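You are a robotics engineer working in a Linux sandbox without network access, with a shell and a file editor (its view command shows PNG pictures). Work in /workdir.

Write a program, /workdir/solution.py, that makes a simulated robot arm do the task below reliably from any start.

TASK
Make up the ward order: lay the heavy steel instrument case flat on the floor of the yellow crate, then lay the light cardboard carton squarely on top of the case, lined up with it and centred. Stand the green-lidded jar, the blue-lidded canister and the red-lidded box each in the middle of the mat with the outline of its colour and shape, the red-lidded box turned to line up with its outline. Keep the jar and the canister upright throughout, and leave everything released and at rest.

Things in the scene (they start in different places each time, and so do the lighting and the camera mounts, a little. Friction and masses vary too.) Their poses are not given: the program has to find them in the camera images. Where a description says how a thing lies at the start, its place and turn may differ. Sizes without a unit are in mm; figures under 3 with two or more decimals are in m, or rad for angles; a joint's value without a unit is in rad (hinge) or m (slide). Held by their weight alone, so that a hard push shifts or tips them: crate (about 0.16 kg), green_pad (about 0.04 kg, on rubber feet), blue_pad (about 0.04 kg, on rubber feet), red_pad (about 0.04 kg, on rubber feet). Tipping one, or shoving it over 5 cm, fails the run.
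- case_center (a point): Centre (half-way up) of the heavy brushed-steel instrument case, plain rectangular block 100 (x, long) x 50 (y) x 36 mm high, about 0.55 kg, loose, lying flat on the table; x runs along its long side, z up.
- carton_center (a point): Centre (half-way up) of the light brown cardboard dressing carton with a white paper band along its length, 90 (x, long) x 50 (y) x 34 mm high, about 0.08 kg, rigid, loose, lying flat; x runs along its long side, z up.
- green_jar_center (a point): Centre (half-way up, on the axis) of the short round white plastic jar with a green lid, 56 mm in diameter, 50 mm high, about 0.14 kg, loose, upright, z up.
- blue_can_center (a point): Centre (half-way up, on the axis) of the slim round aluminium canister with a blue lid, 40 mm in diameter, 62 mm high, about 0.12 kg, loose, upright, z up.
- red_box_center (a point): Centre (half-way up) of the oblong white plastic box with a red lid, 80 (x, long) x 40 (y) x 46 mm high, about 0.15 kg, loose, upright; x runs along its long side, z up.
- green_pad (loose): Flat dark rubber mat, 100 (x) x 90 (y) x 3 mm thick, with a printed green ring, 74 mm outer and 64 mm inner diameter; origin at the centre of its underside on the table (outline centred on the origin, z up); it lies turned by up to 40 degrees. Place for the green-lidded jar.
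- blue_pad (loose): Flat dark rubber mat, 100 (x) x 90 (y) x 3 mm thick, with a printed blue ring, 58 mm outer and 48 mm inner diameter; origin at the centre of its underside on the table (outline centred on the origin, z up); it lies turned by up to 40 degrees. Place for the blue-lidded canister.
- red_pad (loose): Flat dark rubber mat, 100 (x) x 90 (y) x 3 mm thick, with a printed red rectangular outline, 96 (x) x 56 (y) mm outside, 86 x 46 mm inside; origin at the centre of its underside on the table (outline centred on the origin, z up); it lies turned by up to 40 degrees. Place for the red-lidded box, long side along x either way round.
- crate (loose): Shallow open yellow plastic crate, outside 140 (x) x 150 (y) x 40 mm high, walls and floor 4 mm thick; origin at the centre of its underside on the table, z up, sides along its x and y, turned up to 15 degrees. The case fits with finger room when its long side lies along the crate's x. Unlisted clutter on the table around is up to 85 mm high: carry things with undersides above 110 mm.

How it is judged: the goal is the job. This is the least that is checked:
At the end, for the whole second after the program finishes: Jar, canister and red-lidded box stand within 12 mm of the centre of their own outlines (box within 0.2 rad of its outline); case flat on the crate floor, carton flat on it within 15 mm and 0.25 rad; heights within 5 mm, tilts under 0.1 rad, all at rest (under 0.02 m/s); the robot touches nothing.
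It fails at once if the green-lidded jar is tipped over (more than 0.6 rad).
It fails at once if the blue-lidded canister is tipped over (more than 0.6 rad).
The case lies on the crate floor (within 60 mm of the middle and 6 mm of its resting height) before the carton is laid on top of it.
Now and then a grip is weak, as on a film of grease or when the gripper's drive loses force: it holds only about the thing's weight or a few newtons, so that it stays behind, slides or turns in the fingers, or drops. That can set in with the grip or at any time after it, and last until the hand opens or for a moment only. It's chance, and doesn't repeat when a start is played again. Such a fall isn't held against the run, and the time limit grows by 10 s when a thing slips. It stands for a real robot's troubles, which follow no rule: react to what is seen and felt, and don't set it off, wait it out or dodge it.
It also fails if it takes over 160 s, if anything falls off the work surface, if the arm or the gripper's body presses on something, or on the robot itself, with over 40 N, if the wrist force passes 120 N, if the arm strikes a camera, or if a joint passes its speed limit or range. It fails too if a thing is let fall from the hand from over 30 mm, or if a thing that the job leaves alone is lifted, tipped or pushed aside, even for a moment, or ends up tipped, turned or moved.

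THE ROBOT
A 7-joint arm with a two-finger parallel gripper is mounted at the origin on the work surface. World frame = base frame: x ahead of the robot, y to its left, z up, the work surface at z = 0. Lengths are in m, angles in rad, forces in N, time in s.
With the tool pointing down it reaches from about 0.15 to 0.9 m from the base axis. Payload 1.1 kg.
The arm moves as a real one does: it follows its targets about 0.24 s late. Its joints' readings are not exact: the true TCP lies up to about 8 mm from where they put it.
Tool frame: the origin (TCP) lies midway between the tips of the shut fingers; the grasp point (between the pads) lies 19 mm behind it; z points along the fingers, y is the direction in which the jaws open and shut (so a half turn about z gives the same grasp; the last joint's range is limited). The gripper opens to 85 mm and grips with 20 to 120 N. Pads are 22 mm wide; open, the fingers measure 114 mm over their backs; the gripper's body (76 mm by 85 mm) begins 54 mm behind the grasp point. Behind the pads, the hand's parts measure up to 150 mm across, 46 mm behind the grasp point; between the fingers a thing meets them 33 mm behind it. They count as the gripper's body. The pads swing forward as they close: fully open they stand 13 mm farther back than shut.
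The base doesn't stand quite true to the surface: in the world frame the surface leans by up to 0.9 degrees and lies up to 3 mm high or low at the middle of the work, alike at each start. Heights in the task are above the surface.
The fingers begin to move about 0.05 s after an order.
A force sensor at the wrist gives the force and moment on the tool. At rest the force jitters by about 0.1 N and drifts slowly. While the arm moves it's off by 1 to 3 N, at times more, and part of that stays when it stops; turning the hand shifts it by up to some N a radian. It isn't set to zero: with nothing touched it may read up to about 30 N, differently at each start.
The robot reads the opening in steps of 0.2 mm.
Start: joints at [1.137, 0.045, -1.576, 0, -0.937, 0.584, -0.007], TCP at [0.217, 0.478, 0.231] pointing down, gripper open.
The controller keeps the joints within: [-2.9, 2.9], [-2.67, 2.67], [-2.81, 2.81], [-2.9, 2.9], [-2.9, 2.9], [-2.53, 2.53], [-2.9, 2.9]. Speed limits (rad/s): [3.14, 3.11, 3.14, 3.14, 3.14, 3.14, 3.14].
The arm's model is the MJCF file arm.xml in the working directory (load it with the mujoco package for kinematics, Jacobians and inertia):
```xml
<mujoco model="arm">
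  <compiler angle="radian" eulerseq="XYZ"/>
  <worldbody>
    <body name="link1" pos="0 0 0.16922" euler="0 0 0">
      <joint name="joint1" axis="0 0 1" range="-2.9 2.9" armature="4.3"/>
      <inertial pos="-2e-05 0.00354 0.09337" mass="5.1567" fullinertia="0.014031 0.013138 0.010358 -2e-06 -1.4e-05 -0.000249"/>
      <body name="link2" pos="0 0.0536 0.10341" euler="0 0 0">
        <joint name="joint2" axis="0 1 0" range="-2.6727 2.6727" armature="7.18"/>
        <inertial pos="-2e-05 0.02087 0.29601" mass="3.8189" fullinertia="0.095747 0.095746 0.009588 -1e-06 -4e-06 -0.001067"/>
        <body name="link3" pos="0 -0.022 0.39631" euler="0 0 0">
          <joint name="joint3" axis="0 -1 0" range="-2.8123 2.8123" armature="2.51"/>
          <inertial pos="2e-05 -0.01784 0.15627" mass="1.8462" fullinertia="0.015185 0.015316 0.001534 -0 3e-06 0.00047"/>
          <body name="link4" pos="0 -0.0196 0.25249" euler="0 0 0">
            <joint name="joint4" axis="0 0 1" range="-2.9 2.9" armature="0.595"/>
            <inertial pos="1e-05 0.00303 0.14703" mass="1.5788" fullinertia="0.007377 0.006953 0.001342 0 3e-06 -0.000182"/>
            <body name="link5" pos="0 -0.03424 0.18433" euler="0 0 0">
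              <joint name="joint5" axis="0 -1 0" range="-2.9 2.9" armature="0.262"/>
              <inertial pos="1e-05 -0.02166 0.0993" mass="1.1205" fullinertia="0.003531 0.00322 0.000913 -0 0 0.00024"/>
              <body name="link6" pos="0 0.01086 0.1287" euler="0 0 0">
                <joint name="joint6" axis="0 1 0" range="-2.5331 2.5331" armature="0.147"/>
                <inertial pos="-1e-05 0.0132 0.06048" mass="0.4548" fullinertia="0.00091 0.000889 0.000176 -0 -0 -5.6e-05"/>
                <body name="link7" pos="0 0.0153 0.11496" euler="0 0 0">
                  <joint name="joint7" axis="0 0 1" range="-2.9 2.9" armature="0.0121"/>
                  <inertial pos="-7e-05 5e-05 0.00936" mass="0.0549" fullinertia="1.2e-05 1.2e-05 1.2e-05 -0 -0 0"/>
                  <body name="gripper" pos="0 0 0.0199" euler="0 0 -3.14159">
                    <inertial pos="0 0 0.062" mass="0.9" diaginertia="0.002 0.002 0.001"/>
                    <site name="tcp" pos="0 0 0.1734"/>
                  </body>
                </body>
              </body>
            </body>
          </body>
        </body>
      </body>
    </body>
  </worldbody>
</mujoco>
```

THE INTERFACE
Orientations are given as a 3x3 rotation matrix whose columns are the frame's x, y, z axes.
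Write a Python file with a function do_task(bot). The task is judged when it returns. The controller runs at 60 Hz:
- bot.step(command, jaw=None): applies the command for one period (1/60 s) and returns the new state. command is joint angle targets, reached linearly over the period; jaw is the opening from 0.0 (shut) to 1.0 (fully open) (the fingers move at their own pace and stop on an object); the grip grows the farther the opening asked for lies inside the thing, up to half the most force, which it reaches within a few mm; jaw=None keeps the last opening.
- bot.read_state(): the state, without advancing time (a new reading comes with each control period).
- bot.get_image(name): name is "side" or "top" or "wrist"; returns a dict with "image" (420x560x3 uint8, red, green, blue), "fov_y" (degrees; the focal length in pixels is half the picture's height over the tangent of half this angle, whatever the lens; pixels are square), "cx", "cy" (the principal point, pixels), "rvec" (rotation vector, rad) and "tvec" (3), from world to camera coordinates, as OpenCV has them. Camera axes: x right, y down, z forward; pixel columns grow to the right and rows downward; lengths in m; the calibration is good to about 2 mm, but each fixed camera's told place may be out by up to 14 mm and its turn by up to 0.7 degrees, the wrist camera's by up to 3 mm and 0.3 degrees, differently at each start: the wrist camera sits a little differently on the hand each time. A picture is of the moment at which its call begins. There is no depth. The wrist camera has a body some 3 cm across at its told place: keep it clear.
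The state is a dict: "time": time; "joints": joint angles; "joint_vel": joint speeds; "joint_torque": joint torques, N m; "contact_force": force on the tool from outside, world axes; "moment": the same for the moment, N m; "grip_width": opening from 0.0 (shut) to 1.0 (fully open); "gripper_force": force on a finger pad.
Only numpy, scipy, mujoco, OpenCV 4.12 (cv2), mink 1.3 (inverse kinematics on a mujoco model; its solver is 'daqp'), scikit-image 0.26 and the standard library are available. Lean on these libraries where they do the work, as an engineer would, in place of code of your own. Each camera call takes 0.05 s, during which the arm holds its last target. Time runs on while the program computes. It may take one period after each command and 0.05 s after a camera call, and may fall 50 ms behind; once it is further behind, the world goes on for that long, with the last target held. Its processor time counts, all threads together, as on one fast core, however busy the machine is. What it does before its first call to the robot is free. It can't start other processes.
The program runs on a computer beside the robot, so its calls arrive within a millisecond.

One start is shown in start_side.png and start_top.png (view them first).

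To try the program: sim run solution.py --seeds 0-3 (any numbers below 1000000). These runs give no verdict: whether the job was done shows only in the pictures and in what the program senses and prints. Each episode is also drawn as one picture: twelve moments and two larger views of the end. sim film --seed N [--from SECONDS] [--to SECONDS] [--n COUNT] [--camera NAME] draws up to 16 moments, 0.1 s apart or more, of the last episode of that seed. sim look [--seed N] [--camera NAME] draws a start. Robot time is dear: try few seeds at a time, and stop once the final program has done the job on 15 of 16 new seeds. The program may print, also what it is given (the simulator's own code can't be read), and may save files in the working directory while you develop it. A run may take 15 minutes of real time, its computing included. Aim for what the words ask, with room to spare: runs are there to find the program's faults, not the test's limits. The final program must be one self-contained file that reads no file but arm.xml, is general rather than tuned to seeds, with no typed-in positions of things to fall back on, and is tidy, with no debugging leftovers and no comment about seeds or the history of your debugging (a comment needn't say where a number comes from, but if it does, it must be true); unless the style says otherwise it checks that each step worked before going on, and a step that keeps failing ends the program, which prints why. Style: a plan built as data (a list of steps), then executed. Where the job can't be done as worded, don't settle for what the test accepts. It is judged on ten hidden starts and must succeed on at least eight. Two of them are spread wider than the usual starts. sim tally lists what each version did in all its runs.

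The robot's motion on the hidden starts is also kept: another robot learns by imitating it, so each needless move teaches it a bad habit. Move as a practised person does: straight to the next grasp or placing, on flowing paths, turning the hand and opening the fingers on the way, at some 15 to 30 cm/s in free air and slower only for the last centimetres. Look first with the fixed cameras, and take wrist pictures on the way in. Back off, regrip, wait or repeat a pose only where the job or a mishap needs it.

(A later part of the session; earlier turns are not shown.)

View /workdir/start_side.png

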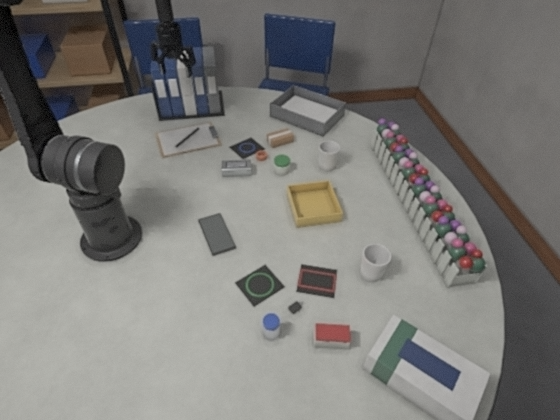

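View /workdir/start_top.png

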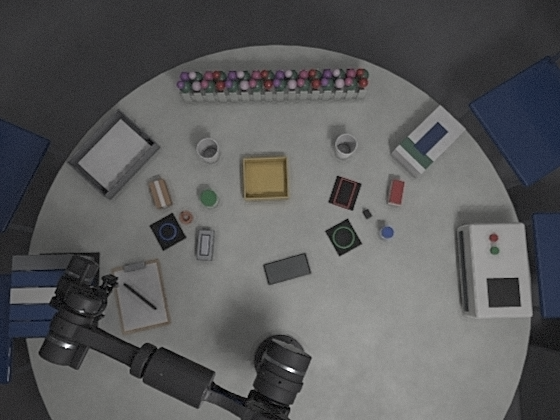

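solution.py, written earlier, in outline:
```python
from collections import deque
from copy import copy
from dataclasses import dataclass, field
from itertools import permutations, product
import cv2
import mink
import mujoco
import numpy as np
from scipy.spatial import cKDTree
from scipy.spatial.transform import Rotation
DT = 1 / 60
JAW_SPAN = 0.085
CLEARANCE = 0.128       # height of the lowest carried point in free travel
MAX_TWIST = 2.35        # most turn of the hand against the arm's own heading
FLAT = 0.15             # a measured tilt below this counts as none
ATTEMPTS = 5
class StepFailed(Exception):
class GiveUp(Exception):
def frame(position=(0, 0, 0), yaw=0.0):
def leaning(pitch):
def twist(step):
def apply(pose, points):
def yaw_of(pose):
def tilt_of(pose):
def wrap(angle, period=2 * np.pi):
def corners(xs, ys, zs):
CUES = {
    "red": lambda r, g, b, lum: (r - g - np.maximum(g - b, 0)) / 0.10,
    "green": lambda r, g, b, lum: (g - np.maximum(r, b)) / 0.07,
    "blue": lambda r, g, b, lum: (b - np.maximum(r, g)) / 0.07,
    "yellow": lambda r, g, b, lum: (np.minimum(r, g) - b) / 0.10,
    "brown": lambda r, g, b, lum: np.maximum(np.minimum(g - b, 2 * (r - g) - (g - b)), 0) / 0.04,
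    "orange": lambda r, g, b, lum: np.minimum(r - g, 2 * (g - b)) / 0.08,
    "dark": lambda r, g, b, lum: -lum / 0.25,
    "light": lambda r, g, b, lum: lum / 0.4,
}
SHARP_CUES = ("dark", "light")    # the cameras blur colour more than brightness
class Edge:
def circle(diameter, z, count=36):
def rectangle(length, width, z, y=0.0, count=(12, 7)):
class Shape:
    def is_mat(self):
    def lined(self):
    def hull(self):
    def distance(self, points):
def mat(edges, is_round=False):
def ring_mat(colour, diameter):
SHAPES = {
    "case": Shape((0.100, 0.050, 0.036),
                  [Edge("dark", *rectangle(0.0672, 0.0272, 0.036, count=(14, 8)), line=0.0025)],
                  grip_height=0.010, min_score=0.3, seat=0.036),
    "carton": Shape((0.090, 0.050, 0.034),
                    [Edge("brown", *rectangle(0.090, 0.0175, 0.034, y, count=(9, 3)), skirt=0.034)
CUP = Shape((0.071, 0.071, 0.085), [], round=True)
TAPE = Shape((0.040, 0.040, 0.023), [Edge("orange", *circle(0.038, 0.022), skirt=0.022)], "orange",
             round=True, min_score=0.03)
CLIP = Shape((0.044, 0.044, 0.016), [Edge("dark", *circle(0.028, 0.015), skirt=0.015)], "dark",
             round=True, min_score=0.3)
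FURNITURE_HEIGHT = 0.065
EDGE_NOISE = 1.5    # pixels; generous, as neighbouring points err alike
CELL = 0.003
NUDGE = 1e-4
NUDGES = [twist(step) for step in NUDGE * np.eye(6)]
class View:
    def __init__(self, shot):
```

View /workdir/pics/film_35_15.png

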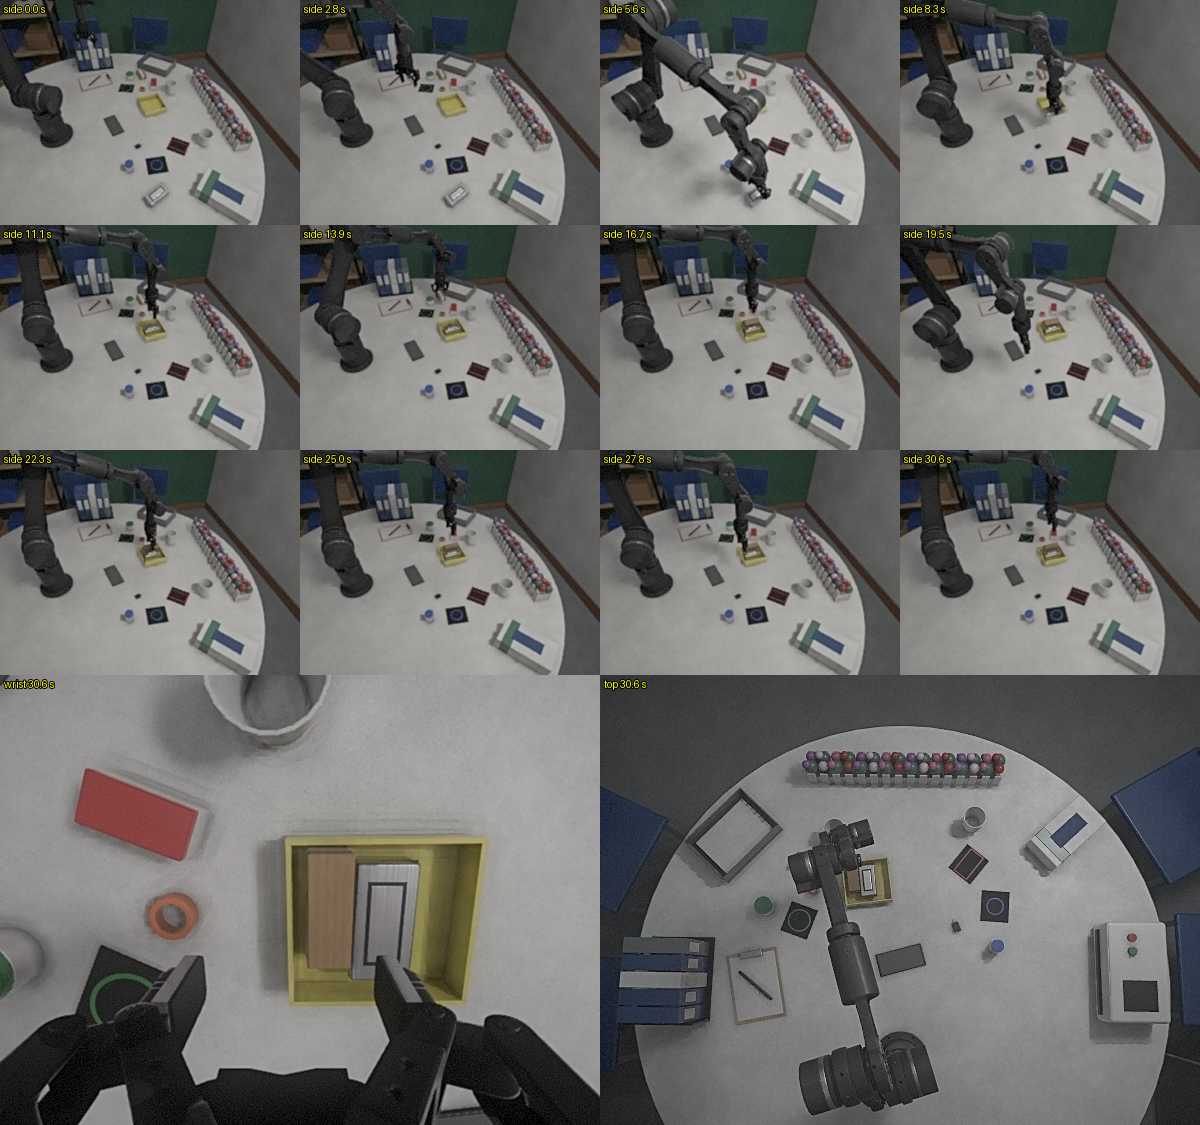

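```bash
cd /workdir && md5sum solution.py && sim run solution.py --seeds 300-305
```

```text
0c8b7d5d8287a679dd3cdc758c4de8aa  solution.py
seed 300: ran (33.23 s, 0.97 s of it while the program computed)
  peaks (forces smoothed over 0.04 s; joint_speed as a share of its limit): {'wrist_N': 26.19, 'joint_speed': 0.57}
  printed:
      7.1 s: the case is in place, 1.4 mm off centre
     12.7 s: the carton is in place, 0.8 mm off centre
     18.9 s: the canister is in place, 3.6 mm off centre
     25.1 s: the jar is in place, 2.6 mm off centre
     31.4 s: the box is in place, 2.7 mm off centre
seed 301: ran (34.46 s, 1.02 s of it while the program computed)
  peaks (forces smoothed over 0.04 s; joint_speed as a share of its limit): {'wrist_N': 30.65, 'joint_speed': 0.44}
  printed:
      7.3 s: the case is in place, 1.9 mm off centre
     12.3 s: the carton is in place, 0.3 mm off centre
     19.2 s: the jar is in place, 2.4 mm off centre
     26.4 s: the canister is in place, 2.4 mm off centre
     32.6 s: the box is in place, 0.9 mm off centre
seed 302: ran (33.37 s, 0.93 s of it while the program computed)
  peaks (forces smoothed over 0.04 s; joint_speed as a share of its limit): {'wrist_N': 24.68, 'joint_speed': 0.44}
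  printed:
      9.4 s: the case is in place, 0.3 mm off centre
     15.6 s: the carton is in place, 2.0 mm off centre
     20.7 s: the jar is in place, 2.0 mm off centre
     26.2 s: the box is in place, 1.9 mm off centre
     31.6 s: the canister is in place, 2.1 mm off centre
seed 303: ran (35.82 s, 1.0 s of it while the program computed)
  peaks (forces smoothed over 0.04 s; joint_speed as a share of its limit): {'wrist_N': 26.91, 'joint_speed': 0.39}
  printed:
      9.2 s: the case is in place, 1.5 mm off centre
     15.8 s: the carton is in place, 0.9 mm off centre
     22.2 s: the canister is in place, 1.4 mm off centre
     27.6 s: the box is in place, 4.6 mm off centre
     34.0 s: the jar is in place, 3.1 mm off centre
seed 304: ran (36.3 s, 0.92 s of it while the program computed)
  peaks (forces smoothed over 0.04 s; joint_speed as a share of its limit): {'wrist_N': 27.25, 'joint_speed': 0.58}
  printed:
      8.8 s: the case is in place, 2.1 mm off centre
     15.0 s: the carton is in place, 0.5 mm off centre
     20.6 s: the jar is in place, 2.1 mm off centre
     27.5 s: the box is in place, 0.3 mm off centre
     34.5 s: the canister is in place, 1.2 mm off centre
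seed 305: ran (36.87 s, 0.9 s of it while the program computed)
  peaks (forces smoothed over 0.04 s; joint_speed as a share of its limit): {'wrist_N': 28.16, 'joint_speed': 0.23}
  printed:
      8.5 s: the case is in place, 0.9 mm off centre
     13.8 s: the carton is in place, 1.9 mm off centre
     21.3 s: the canister is in place, 0.7 mm off centre
     29.6 s: the jar is in place, 1.4 mm off centre
     35.0 s: the box is in place, 0.8 mm off centre
seed 300 drawn, picture: /workdir/pics/film_41_300.png
seed 301 drawn, picture: /workdir/pics/film_41_301.png
seed 302 drawn, picture: /workdir/pics/film_41_302.png
seed 303 drawn, picture: /workdir/pics/film_41_303.png
seed 304 drawn, picture: /workdir/pics/film_41_304.png
seed 305 drawn, picture: /workdir/pics/film_41_305.png
6 run
```

```bash
cd /workdir && sim run solution.py --seeds 306-310
```

```text
seed 306: ran (36.76 s, 0.96 s of it while the program computed)
  peaks (forces smoothed over 0.04 s; joint_speed as a share of its limit): {'wrist_N': 28.29, 'joint_speed': 0.28}
  printed:
     10.1 s: the case is in place, 1.0 mm off centre
     15.3 s: the carton is in place, 1.2 mm off centre
     21.6 s: the box is in place, 1.4 mm off centre
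     25.2 s: the grip on the canister gave way
     30.2 s: the canister is in place, 0.5 mm off centre
     34.9 s: the jar is in place, 1.9 mm off centre
seed 307: ran (35.68 s, 0.96 s of it while the program computed)
  peaks (forces smoothed over 0.04 s; joint_speed as a share of its limit): {'wrist_N': 30.8, 'joint_speed': 0.43}
  printed:
      9.5 s: the case is in place, 2.4 mm off centre
     16.3 s: the carton is in place, 0.4 mm off centre
     21.5 s: the canister is in place, 1.2 mm off centre
     28.7 s: the box is in place, 0.5 mm off centre
     33.8 s: the jar is in place, 0.9 mm off centre
seed 308: ran (37.28 s, 0.94 s of it while the program computed)
  peaks (forces smoothed over 0.04 s; joint_speed as a share of its limit): {'wrist_N': 30.67, 'joint_speed': 0.38}
  printed:
      9.8 s: the case is in place, 1.2 mm off centre
     16.0 s: the carton is in place, 0.7 mm off centre
     22.5 s: the box is in place, 1.1 mm off centre
     28.5 s: the canister is in place, 0.4 mm off centre
     35.4 s: the jar is in place, 2.5 mm off centre
seed 309: ran (43.65 s, 0.95 s of it while the program computed)
  peaks (forces smoothed over 0.04 s; joint_speed as a share of its limit): {'wrist_N': 26.25, 'joint_speed': 0.4}
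  printed:
      6.7 s: the grip on the case gave way
     10.9 s: the case is in place, 1.0 mm off centre
     16.6 s: the grip on the carton gave way
     21.1 s: the carton is in place, 0.8 mm off centre
     28.8 s: the jar is in place, 0.7 mm off centre
     34.9 s: the box is in place, 1.0 mm off centre
     41.9 s: the canister is in place, 1.3 mm off centre
seed 310: ran (37.54 s, 0.88 s of it while the program computed)
  peaks (forces smoothed over 0.04 s; joint_speed as a share of its limit): {'wrist_N': 26.61, 'joint_speed': 0.29}
  printed:
      9.7 s: the case is in place, 2.4 mm off centre
     15.1 s: the carton is in place, 1.2 mm off centre
     22.8 s: the jar is in place, 2.4 mm off centre
     28.1 s: the canister is in place, 3.0 mm off centre
     35.7 s: the box is in place, 0.7 mm off centre
seed 306 drawn, picture: /workdir/pics/film_46_306.png
seed 307 drawn, picture: /workdir/pics/film_46_307.png
seed 308 drawn, picture: /workdir/pics/film_46_308.png
seed 309 drawn, picture: /workdir/pics/film_46_309.png
seed 310 drawn, picture: /workdir/pics/film_46_310.png
5 run
```

```bash
cd /workdir && sim run solution.py --seeds 311-315; sim tally | tail -6
python - <<'E'
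import cv2,glob,numpy as np
L=[]
for s in range(300,316):
    I=cv2.imread(glob.glob(f'pics/film_*_{s}.png')[0]);T=I[675:,600:][110:330,110:480]
    T=cv2.resize(T,None,fx=1.35,fy=1.35,interpolation=cv2.INTER_CUBIC);T=np.clip(T*1.3,0,255).astype(np.uint8);cv2.putText(T,str(s),(3,18),0,.6,(0,255,255),2);L.append(T)
cv2.imwrite('ends.png',np.vstack([np.hstack(L[i:i+4]) for i in range(0,16,4)]))
E
```

View /workdir/ends.png

```text
seed 311: ran (43.69 s, 0.94 s of it while the program computed)
  peaks (forces smoothed over 0.04 s; joint_speed as a share of its limit): {'wrist_N': 28.48, 'joint_speed': 0.6}
  printed:
      8.3 s: the case is in place, 1.9 mm off centre
     14.1 s: the carton is in place, 0.9 mm off centre
     20.1 s: the canister is in place, 1.4 mm off centre
     26.3 s: the jar is in place, 0.9 mm off centre
     33.3 s: the wrist camera does not show the red mat
     35.6 s: the wrist camera does not show the red mat
     37.8 s: the wrist camera does not show the red mat
     40.1 s: the wrist camera does not show the red mat
     42.3 s: the wrist camera does not show the red mat
    Stopped: could not put the box on the red mat in 5 tries.
seed 312: ran (33.77 s, 0.94 s of it while the program computed)
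  peaks (forces smoothed over 0.04 s; joint_speed as a share of its limit): {'wrist_N': 27.29, 'joint_speed': 0.28}
  printed:
      8.0 s: the case is in place, 1.1 mm off centre
     15.6 s: the carton is in place, 0.3 mm off centre
     21.4 s: the canister is in place, 1.6 mm off centre
     27.0 s: the jar is in place, 2.1 mm off centre
     31.9 s: the box is in place, 0.2 mm off centre
seed 313: ran (36.38 s, 0.91 s of it while the program computed)
  peaks (forces smoothed over 0.04 s; joint_speed as a share of its limit): {'wrist_N': 28.33, 'joint_speed': 0.26}
  printed:
      6.9 s: the case is in place, 1.1 mm off centre
     11.7 s: the carton is in place, 0.9 mm off centre
     15.6 s: the grip on the box gave way
     21.5 s: the box is in place, 0.5 mm off centre
     27.1 s: the jar is in place, 1.5 mm off centre
     34.6 s: the canister is in place, 1.9 mm off centre
seed 314: ran (37.8 s, 0.92 s of it while the program computed)
  peaks (forces smoothed over 0.04 s; joint_speed as a share of its limit): {'wrist_N': 31.29, 'joint_speed': 0.4}
  printed:
      9.5 s: the case is in place, 0.9 mm off centre
     16.2 s: the carton is in place, 0.3 mm off centre
     19.3 s: the grip on the jar gave way
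     23.2 s: the jar is in place, 1.8 mm off centre
     29.7 s: the canister is in place, 2.8 mm off centre
     36.0 s: the box is in place, 1.0 mm off centre
seed 315: ran (36.58 s, 0.92 s of it while the program computed)
  peaks (forces smoothed over 0.04 s; joint_speed as a share of its limit): {'wrist_N': 27.15, 'joint_speed': 0.46}
  printed:
      7.2 s: the case is in place, 1.7 mm off centre
     13.6 s: the carton is in place, 2.1 mm off centre
     20.8 s: the canister is in place, 2.7 mm off centre
     24.3 s: the grip on the jar gave way
     28.0 s: the jar is in place, 2.2 mm off centre
     34.7 s: the box is in place, 1.5 mm off centre
seed 311 drawn, picture: /workdir/pics/film_51_311.png
seed 312 drawn, picture: /workdir/pics/film_51_312.png
seed 313 drawn, picture: /workdir/pics/film_51_313.png
seed 314 drawn, picture: /workdir/pics/film_51_314.png
seed 315 drawn, picture: /workdir/pics/film_51_315.png
5 run
version 7, devdrop.py: 3 runs, on seeds 11-13; peak wrist force 82 N, highest fall 112 mm, largest shift of a thing to be left alone 0 mm
version 8, dev.py: 10 runs, on seeds 200-209; peak wrist force 31 N, highest fall 0 mm, largest shift of a thing to be left alone 0 mm
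version 9, devdrop.py: 2 runs, on seeds 14-15; peak wrist force 26 N, highest fall 89 mm, largest shift of a thing to be left alone 8 mm
version 10, devdrop.py: 1 runs, on seeds 15; peak wrist force 26 N, highest fall 65 mm, largest shift of a thing to be left alone 0 mm
version 11, devdrop.py: 1 runs, on seeds 15; peak wrist force 26 N, highest fall 65 mm, largest shift of a thing to be left alone 0 mm
version 12, solution.py as it stands: 16 runs, on seeds 300-315; peak wrist force 31 N, highest fall 0 mm, largest shift of a thing to be left alone 0 mm
```

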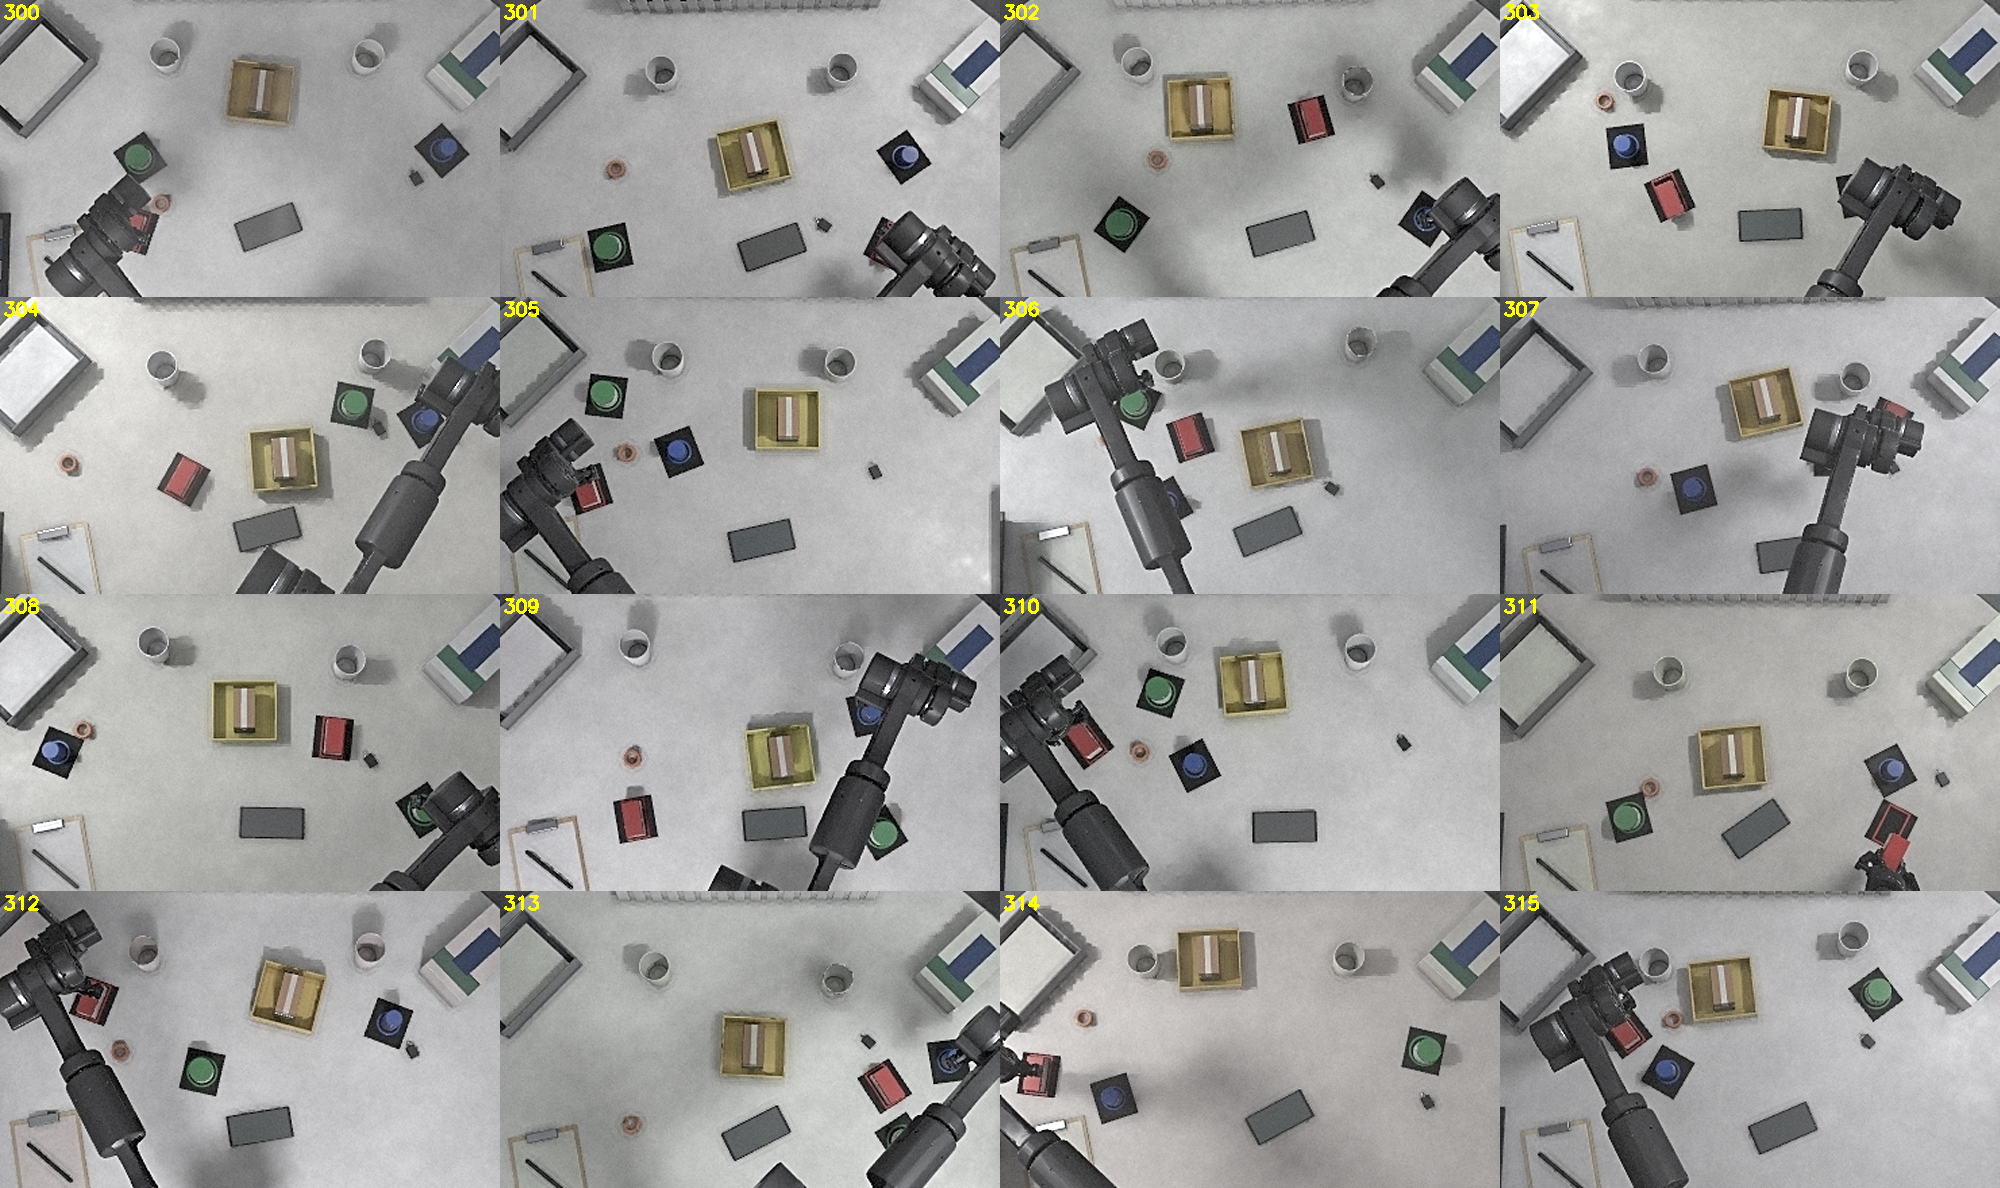

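```bash
cd /workdir && sim film --seed 311 --from 30 --to 34 --n 12 --camera wrist; sim look --seed 311 --camera top; cat t_plan.py | head -30
```

View /workdir/pics/film_51_311.png

```text
picture: /workdir/pics/part_1_311.png
picture: /workdir/pics/look_129.png
import sys,pickle,glob,time
exec(open('solution.py').read())
D=pickle.load(open(sorted(glob.glob('data/start_*'))[0],'rb'))
class B:
    def get_image(self,n): return sh
out=[];T=[];TS=[]
for s in range(int(sys.argv[1]),int(sys.argv[2])):
    sh=dict(D['top']);sh['image']=cv2.imread(f'tops/top_{s}.png')[...,::-1].copy();t=time.process_time()
    try: sc=Scene(B(),frame([.217,.478,.231],1.144))
    except GiveUp as e: print(s,e);continue
    len(sc.clutter)<4 and print(s,'missing',[S.size for S,_ in sc.clutter]);TS.append(time.process_time()-t);yaw=1.14;v=View(sh);I=cv2.resize(sh['image'][...,::-1],None,fx=3,fy=3,interpolation=cv2.INTER_CUBIC)
    def dots(p,c):
        for q in v.project(p): cv2.circle(I,tuple(np.round(q*3+1).astype(int)),1,c,-1)
    dots(np.c_[sc.furniture,np.full(len(sc.furniture),.03)][::3],(0,160,255))
    if not any(S is CLIP and p[1,3]<-.05 and .3<p[0,3]<.68 for S,p in sc.clutter) or not any(S is TAPE and p[1,3]>.05 for S,p in sc.clutter) or any(S is CUP and p[0,3]<.6 for S,p in sc.clutter): print(s,'clutter?',[(S.size[2],p[:2,3].round(2)) for S,p in sc.clutter])
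    for S,p in sc.clutter: dots(apply(p,S.hull()),(0,255,0))
    s in (38,60,79,82,93,95,62) and cv2.imwrite(f'data/c{s}.png',cv2.resize(I[380:900,350:1350],None,fx=.9,fy=.9))
    for st in make_plan(sc):
        th,ba=sc[st.thing],sc[st.onto];t=time.process_time();g,y1,y2=choose_grasp(sc,th,ba,yaw,.009);y1,y2=y1.yaw,y2.yaw;T.append(time.process_time()-t);yaw=y2
        c=[];pts=[]
        for site,z,y in((th,0,y1),(ba,ba.pose[2,3]+ba.shape.seat,y2)):
            P=apply(frame([*site.xy,z],y),g.outline());pts.append((P,site));F=sc.furniture;a=sc.crowding(P[None],site,th,.009)[0];sc.furniture=F[:0];b=sc.crowding(P[None],site,th,.009)[0];sc.furniture=F;c+=[9*(1-np.sqrt(b)),a-b]
        if g.cost>.14 or min(c[::2])<6 or max(c[1::2])>.05:
            print(s,st.thing,'open %.0f'%((g.opening-th.shape.size[1])*1e3),'tips',(g.tips*1e3).round(),'pitch',g.pitch,'room/furn',np.round(c,2))
            J=I.copy();P,site=pts[0] if (c[0]<8.9 or c[1]>0 or (c[2]>8.9 and c[3]==0)) else pts[1];dots(P,(255,255,0));px=(v.project(site.middle)*3).astype(int);K=I[px[1]-120:px[1]+120,px[0]-120:px[0]+120].copy();cv2.putText(K,f'{s} {st.thing} {g.pitch}',(3,15),0,.5,(0,255,255));out.append(K);I=J
        th.pose=frame([*ba.xy,ba.pose[2,3]+ba.shape.seat],yaw_of(ba.pose))
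print('ms',np.mean(T)*1e3,np.max(T)*1e3,'survey',np.mean(TS))
while len(out)%8: out.append(out[0]*0)
cv2.imwrite('m.png',np.vstack([np.hstack(out[i:i+8]) for i in range(0,len(out),8)]))
```

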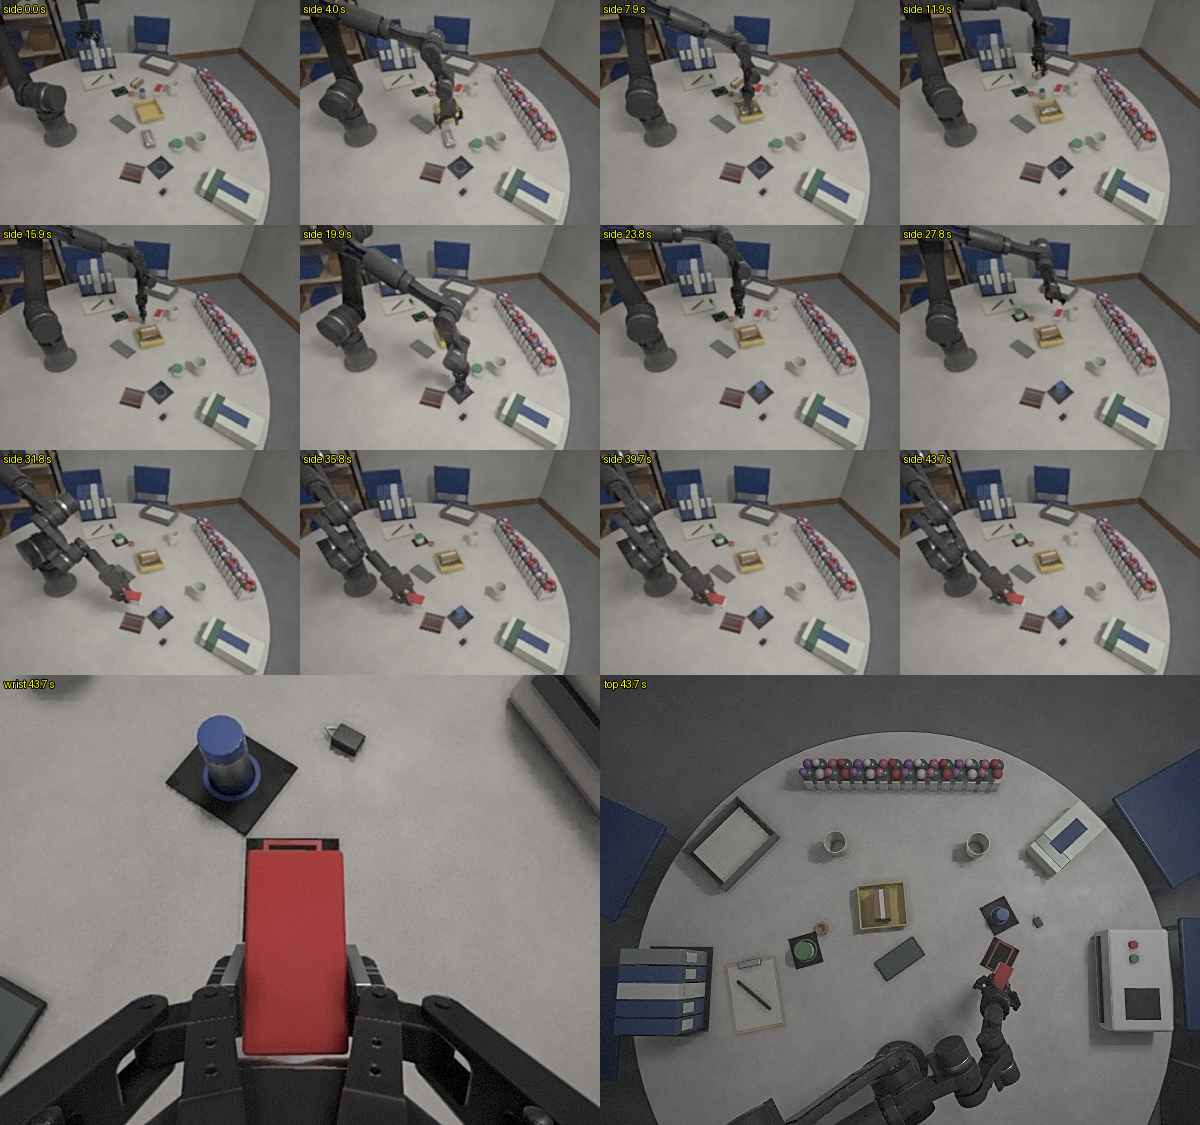

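```bash
cd /workdir && cat > t_lean.py <<'E'
import pickle,glob,collections
from solution import *
D=pickle.load(open(sorted(glob.glob('data/start_*'))[0],'rb'))
class B:
    def get_image(self,n): return sh
log,ims,ev=pickle.load(open('data/run_125396884513.pkl','rb'));_,im,st=ims[5]
c=mink.Configuration(mujoco.MjModel.from_xml_path('arm.xml'));c.update(st['joints'])
H=c.get_transform_frame_to_world('tcp','site').as_matrix()@FLIP;cam=View(im).to_camera@H
def share(g,th,ba,yaw,back):
    rel=frame(-g.tips);p=frame([*ba.xy,0],yaw);xy=apply(p,g.tips)[:2]-back*np.array([np.cos(yaw),np.sin(yaw)])
    h=frame([*xy,CLEARANCE+g.tips[2]],yaw);v=View(im);v.to_camera=cam@np.linalg.inv(h@leaning(g.pitch));v.eye=np.linalg.inv(v.to_camera)[:3,3]
    hide_hand(v,h@leaning(g.pitch),th.shape.size[1]);return v.without(th.shape,h@rel).share_in_view(ba.shape,ba.pose)
n=0;lean=set();bad=set()
for s in range(120):
    sh=dict(D['top']);sh['image']=cv2.imread(f'tops/top_{s}.png')[...,::-1].copy()
    try: sc=Scene(B(),frame([.217,.478,.231],1.144))
    except GiveUp as e: print(s,e);continue
    yaw=1.14;n+=1
    for stp in make_plan(sc):
        th,ba=sc[stp.thing],sc[stp.onto];g,a,b=choose_grasp(sc,th,ba,yaw,.009);yaw=b.yaw
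        if g.pitch:
            x=[round(float(share(g,th,ba,yaw,k)),2) for k in (0,.06)];print(s,stp.thing,g.pitch,g.tips.round(3),x);lean.add(s)
            if max(x)<.4 and stp.thing!='carton': bad.add(s)
        th.pose=frame([*ba.xy,ba.pose[2,3]+ba.shape.seat],yaw_of(ba.pose))
print(n,'lean',len(lean),'hidden',sorted(bad))
E
OPENBLAS_NUM_THREADS=1 python t_lean.py; md5sum solution.py
```

```text
6 case -0.5 [-0.016  0.     0.012] [0.31, 0.75]
18 box -0.25 [0.004 0.    0.016] [0.23, 0.59]
19 carton 0.25 [0.004 0.    0.016] [0.45, 1.0]
19 box -0.25 [0.004 0.    0.016] [0.23, 0.59]
48 box -0.5 [0.001 0.    0.017] [0.0, 0.27]
50 carton 0.5 [0.016 0.    0.012] [1.0, 1.0]
53 box 0.25 [0.003 0.    0.016] [0.62, 1.0]
71 carton 0.5 [0.008 0.    0.012] [0.82, 1.0]
100 carton -0.5 [-0.008  0.     0.012] [0.0, 0.0]
120 lean 8 hidden [48]
0c8b7d5d8287a679dd3cdc758c4de8aa  solution.py
```

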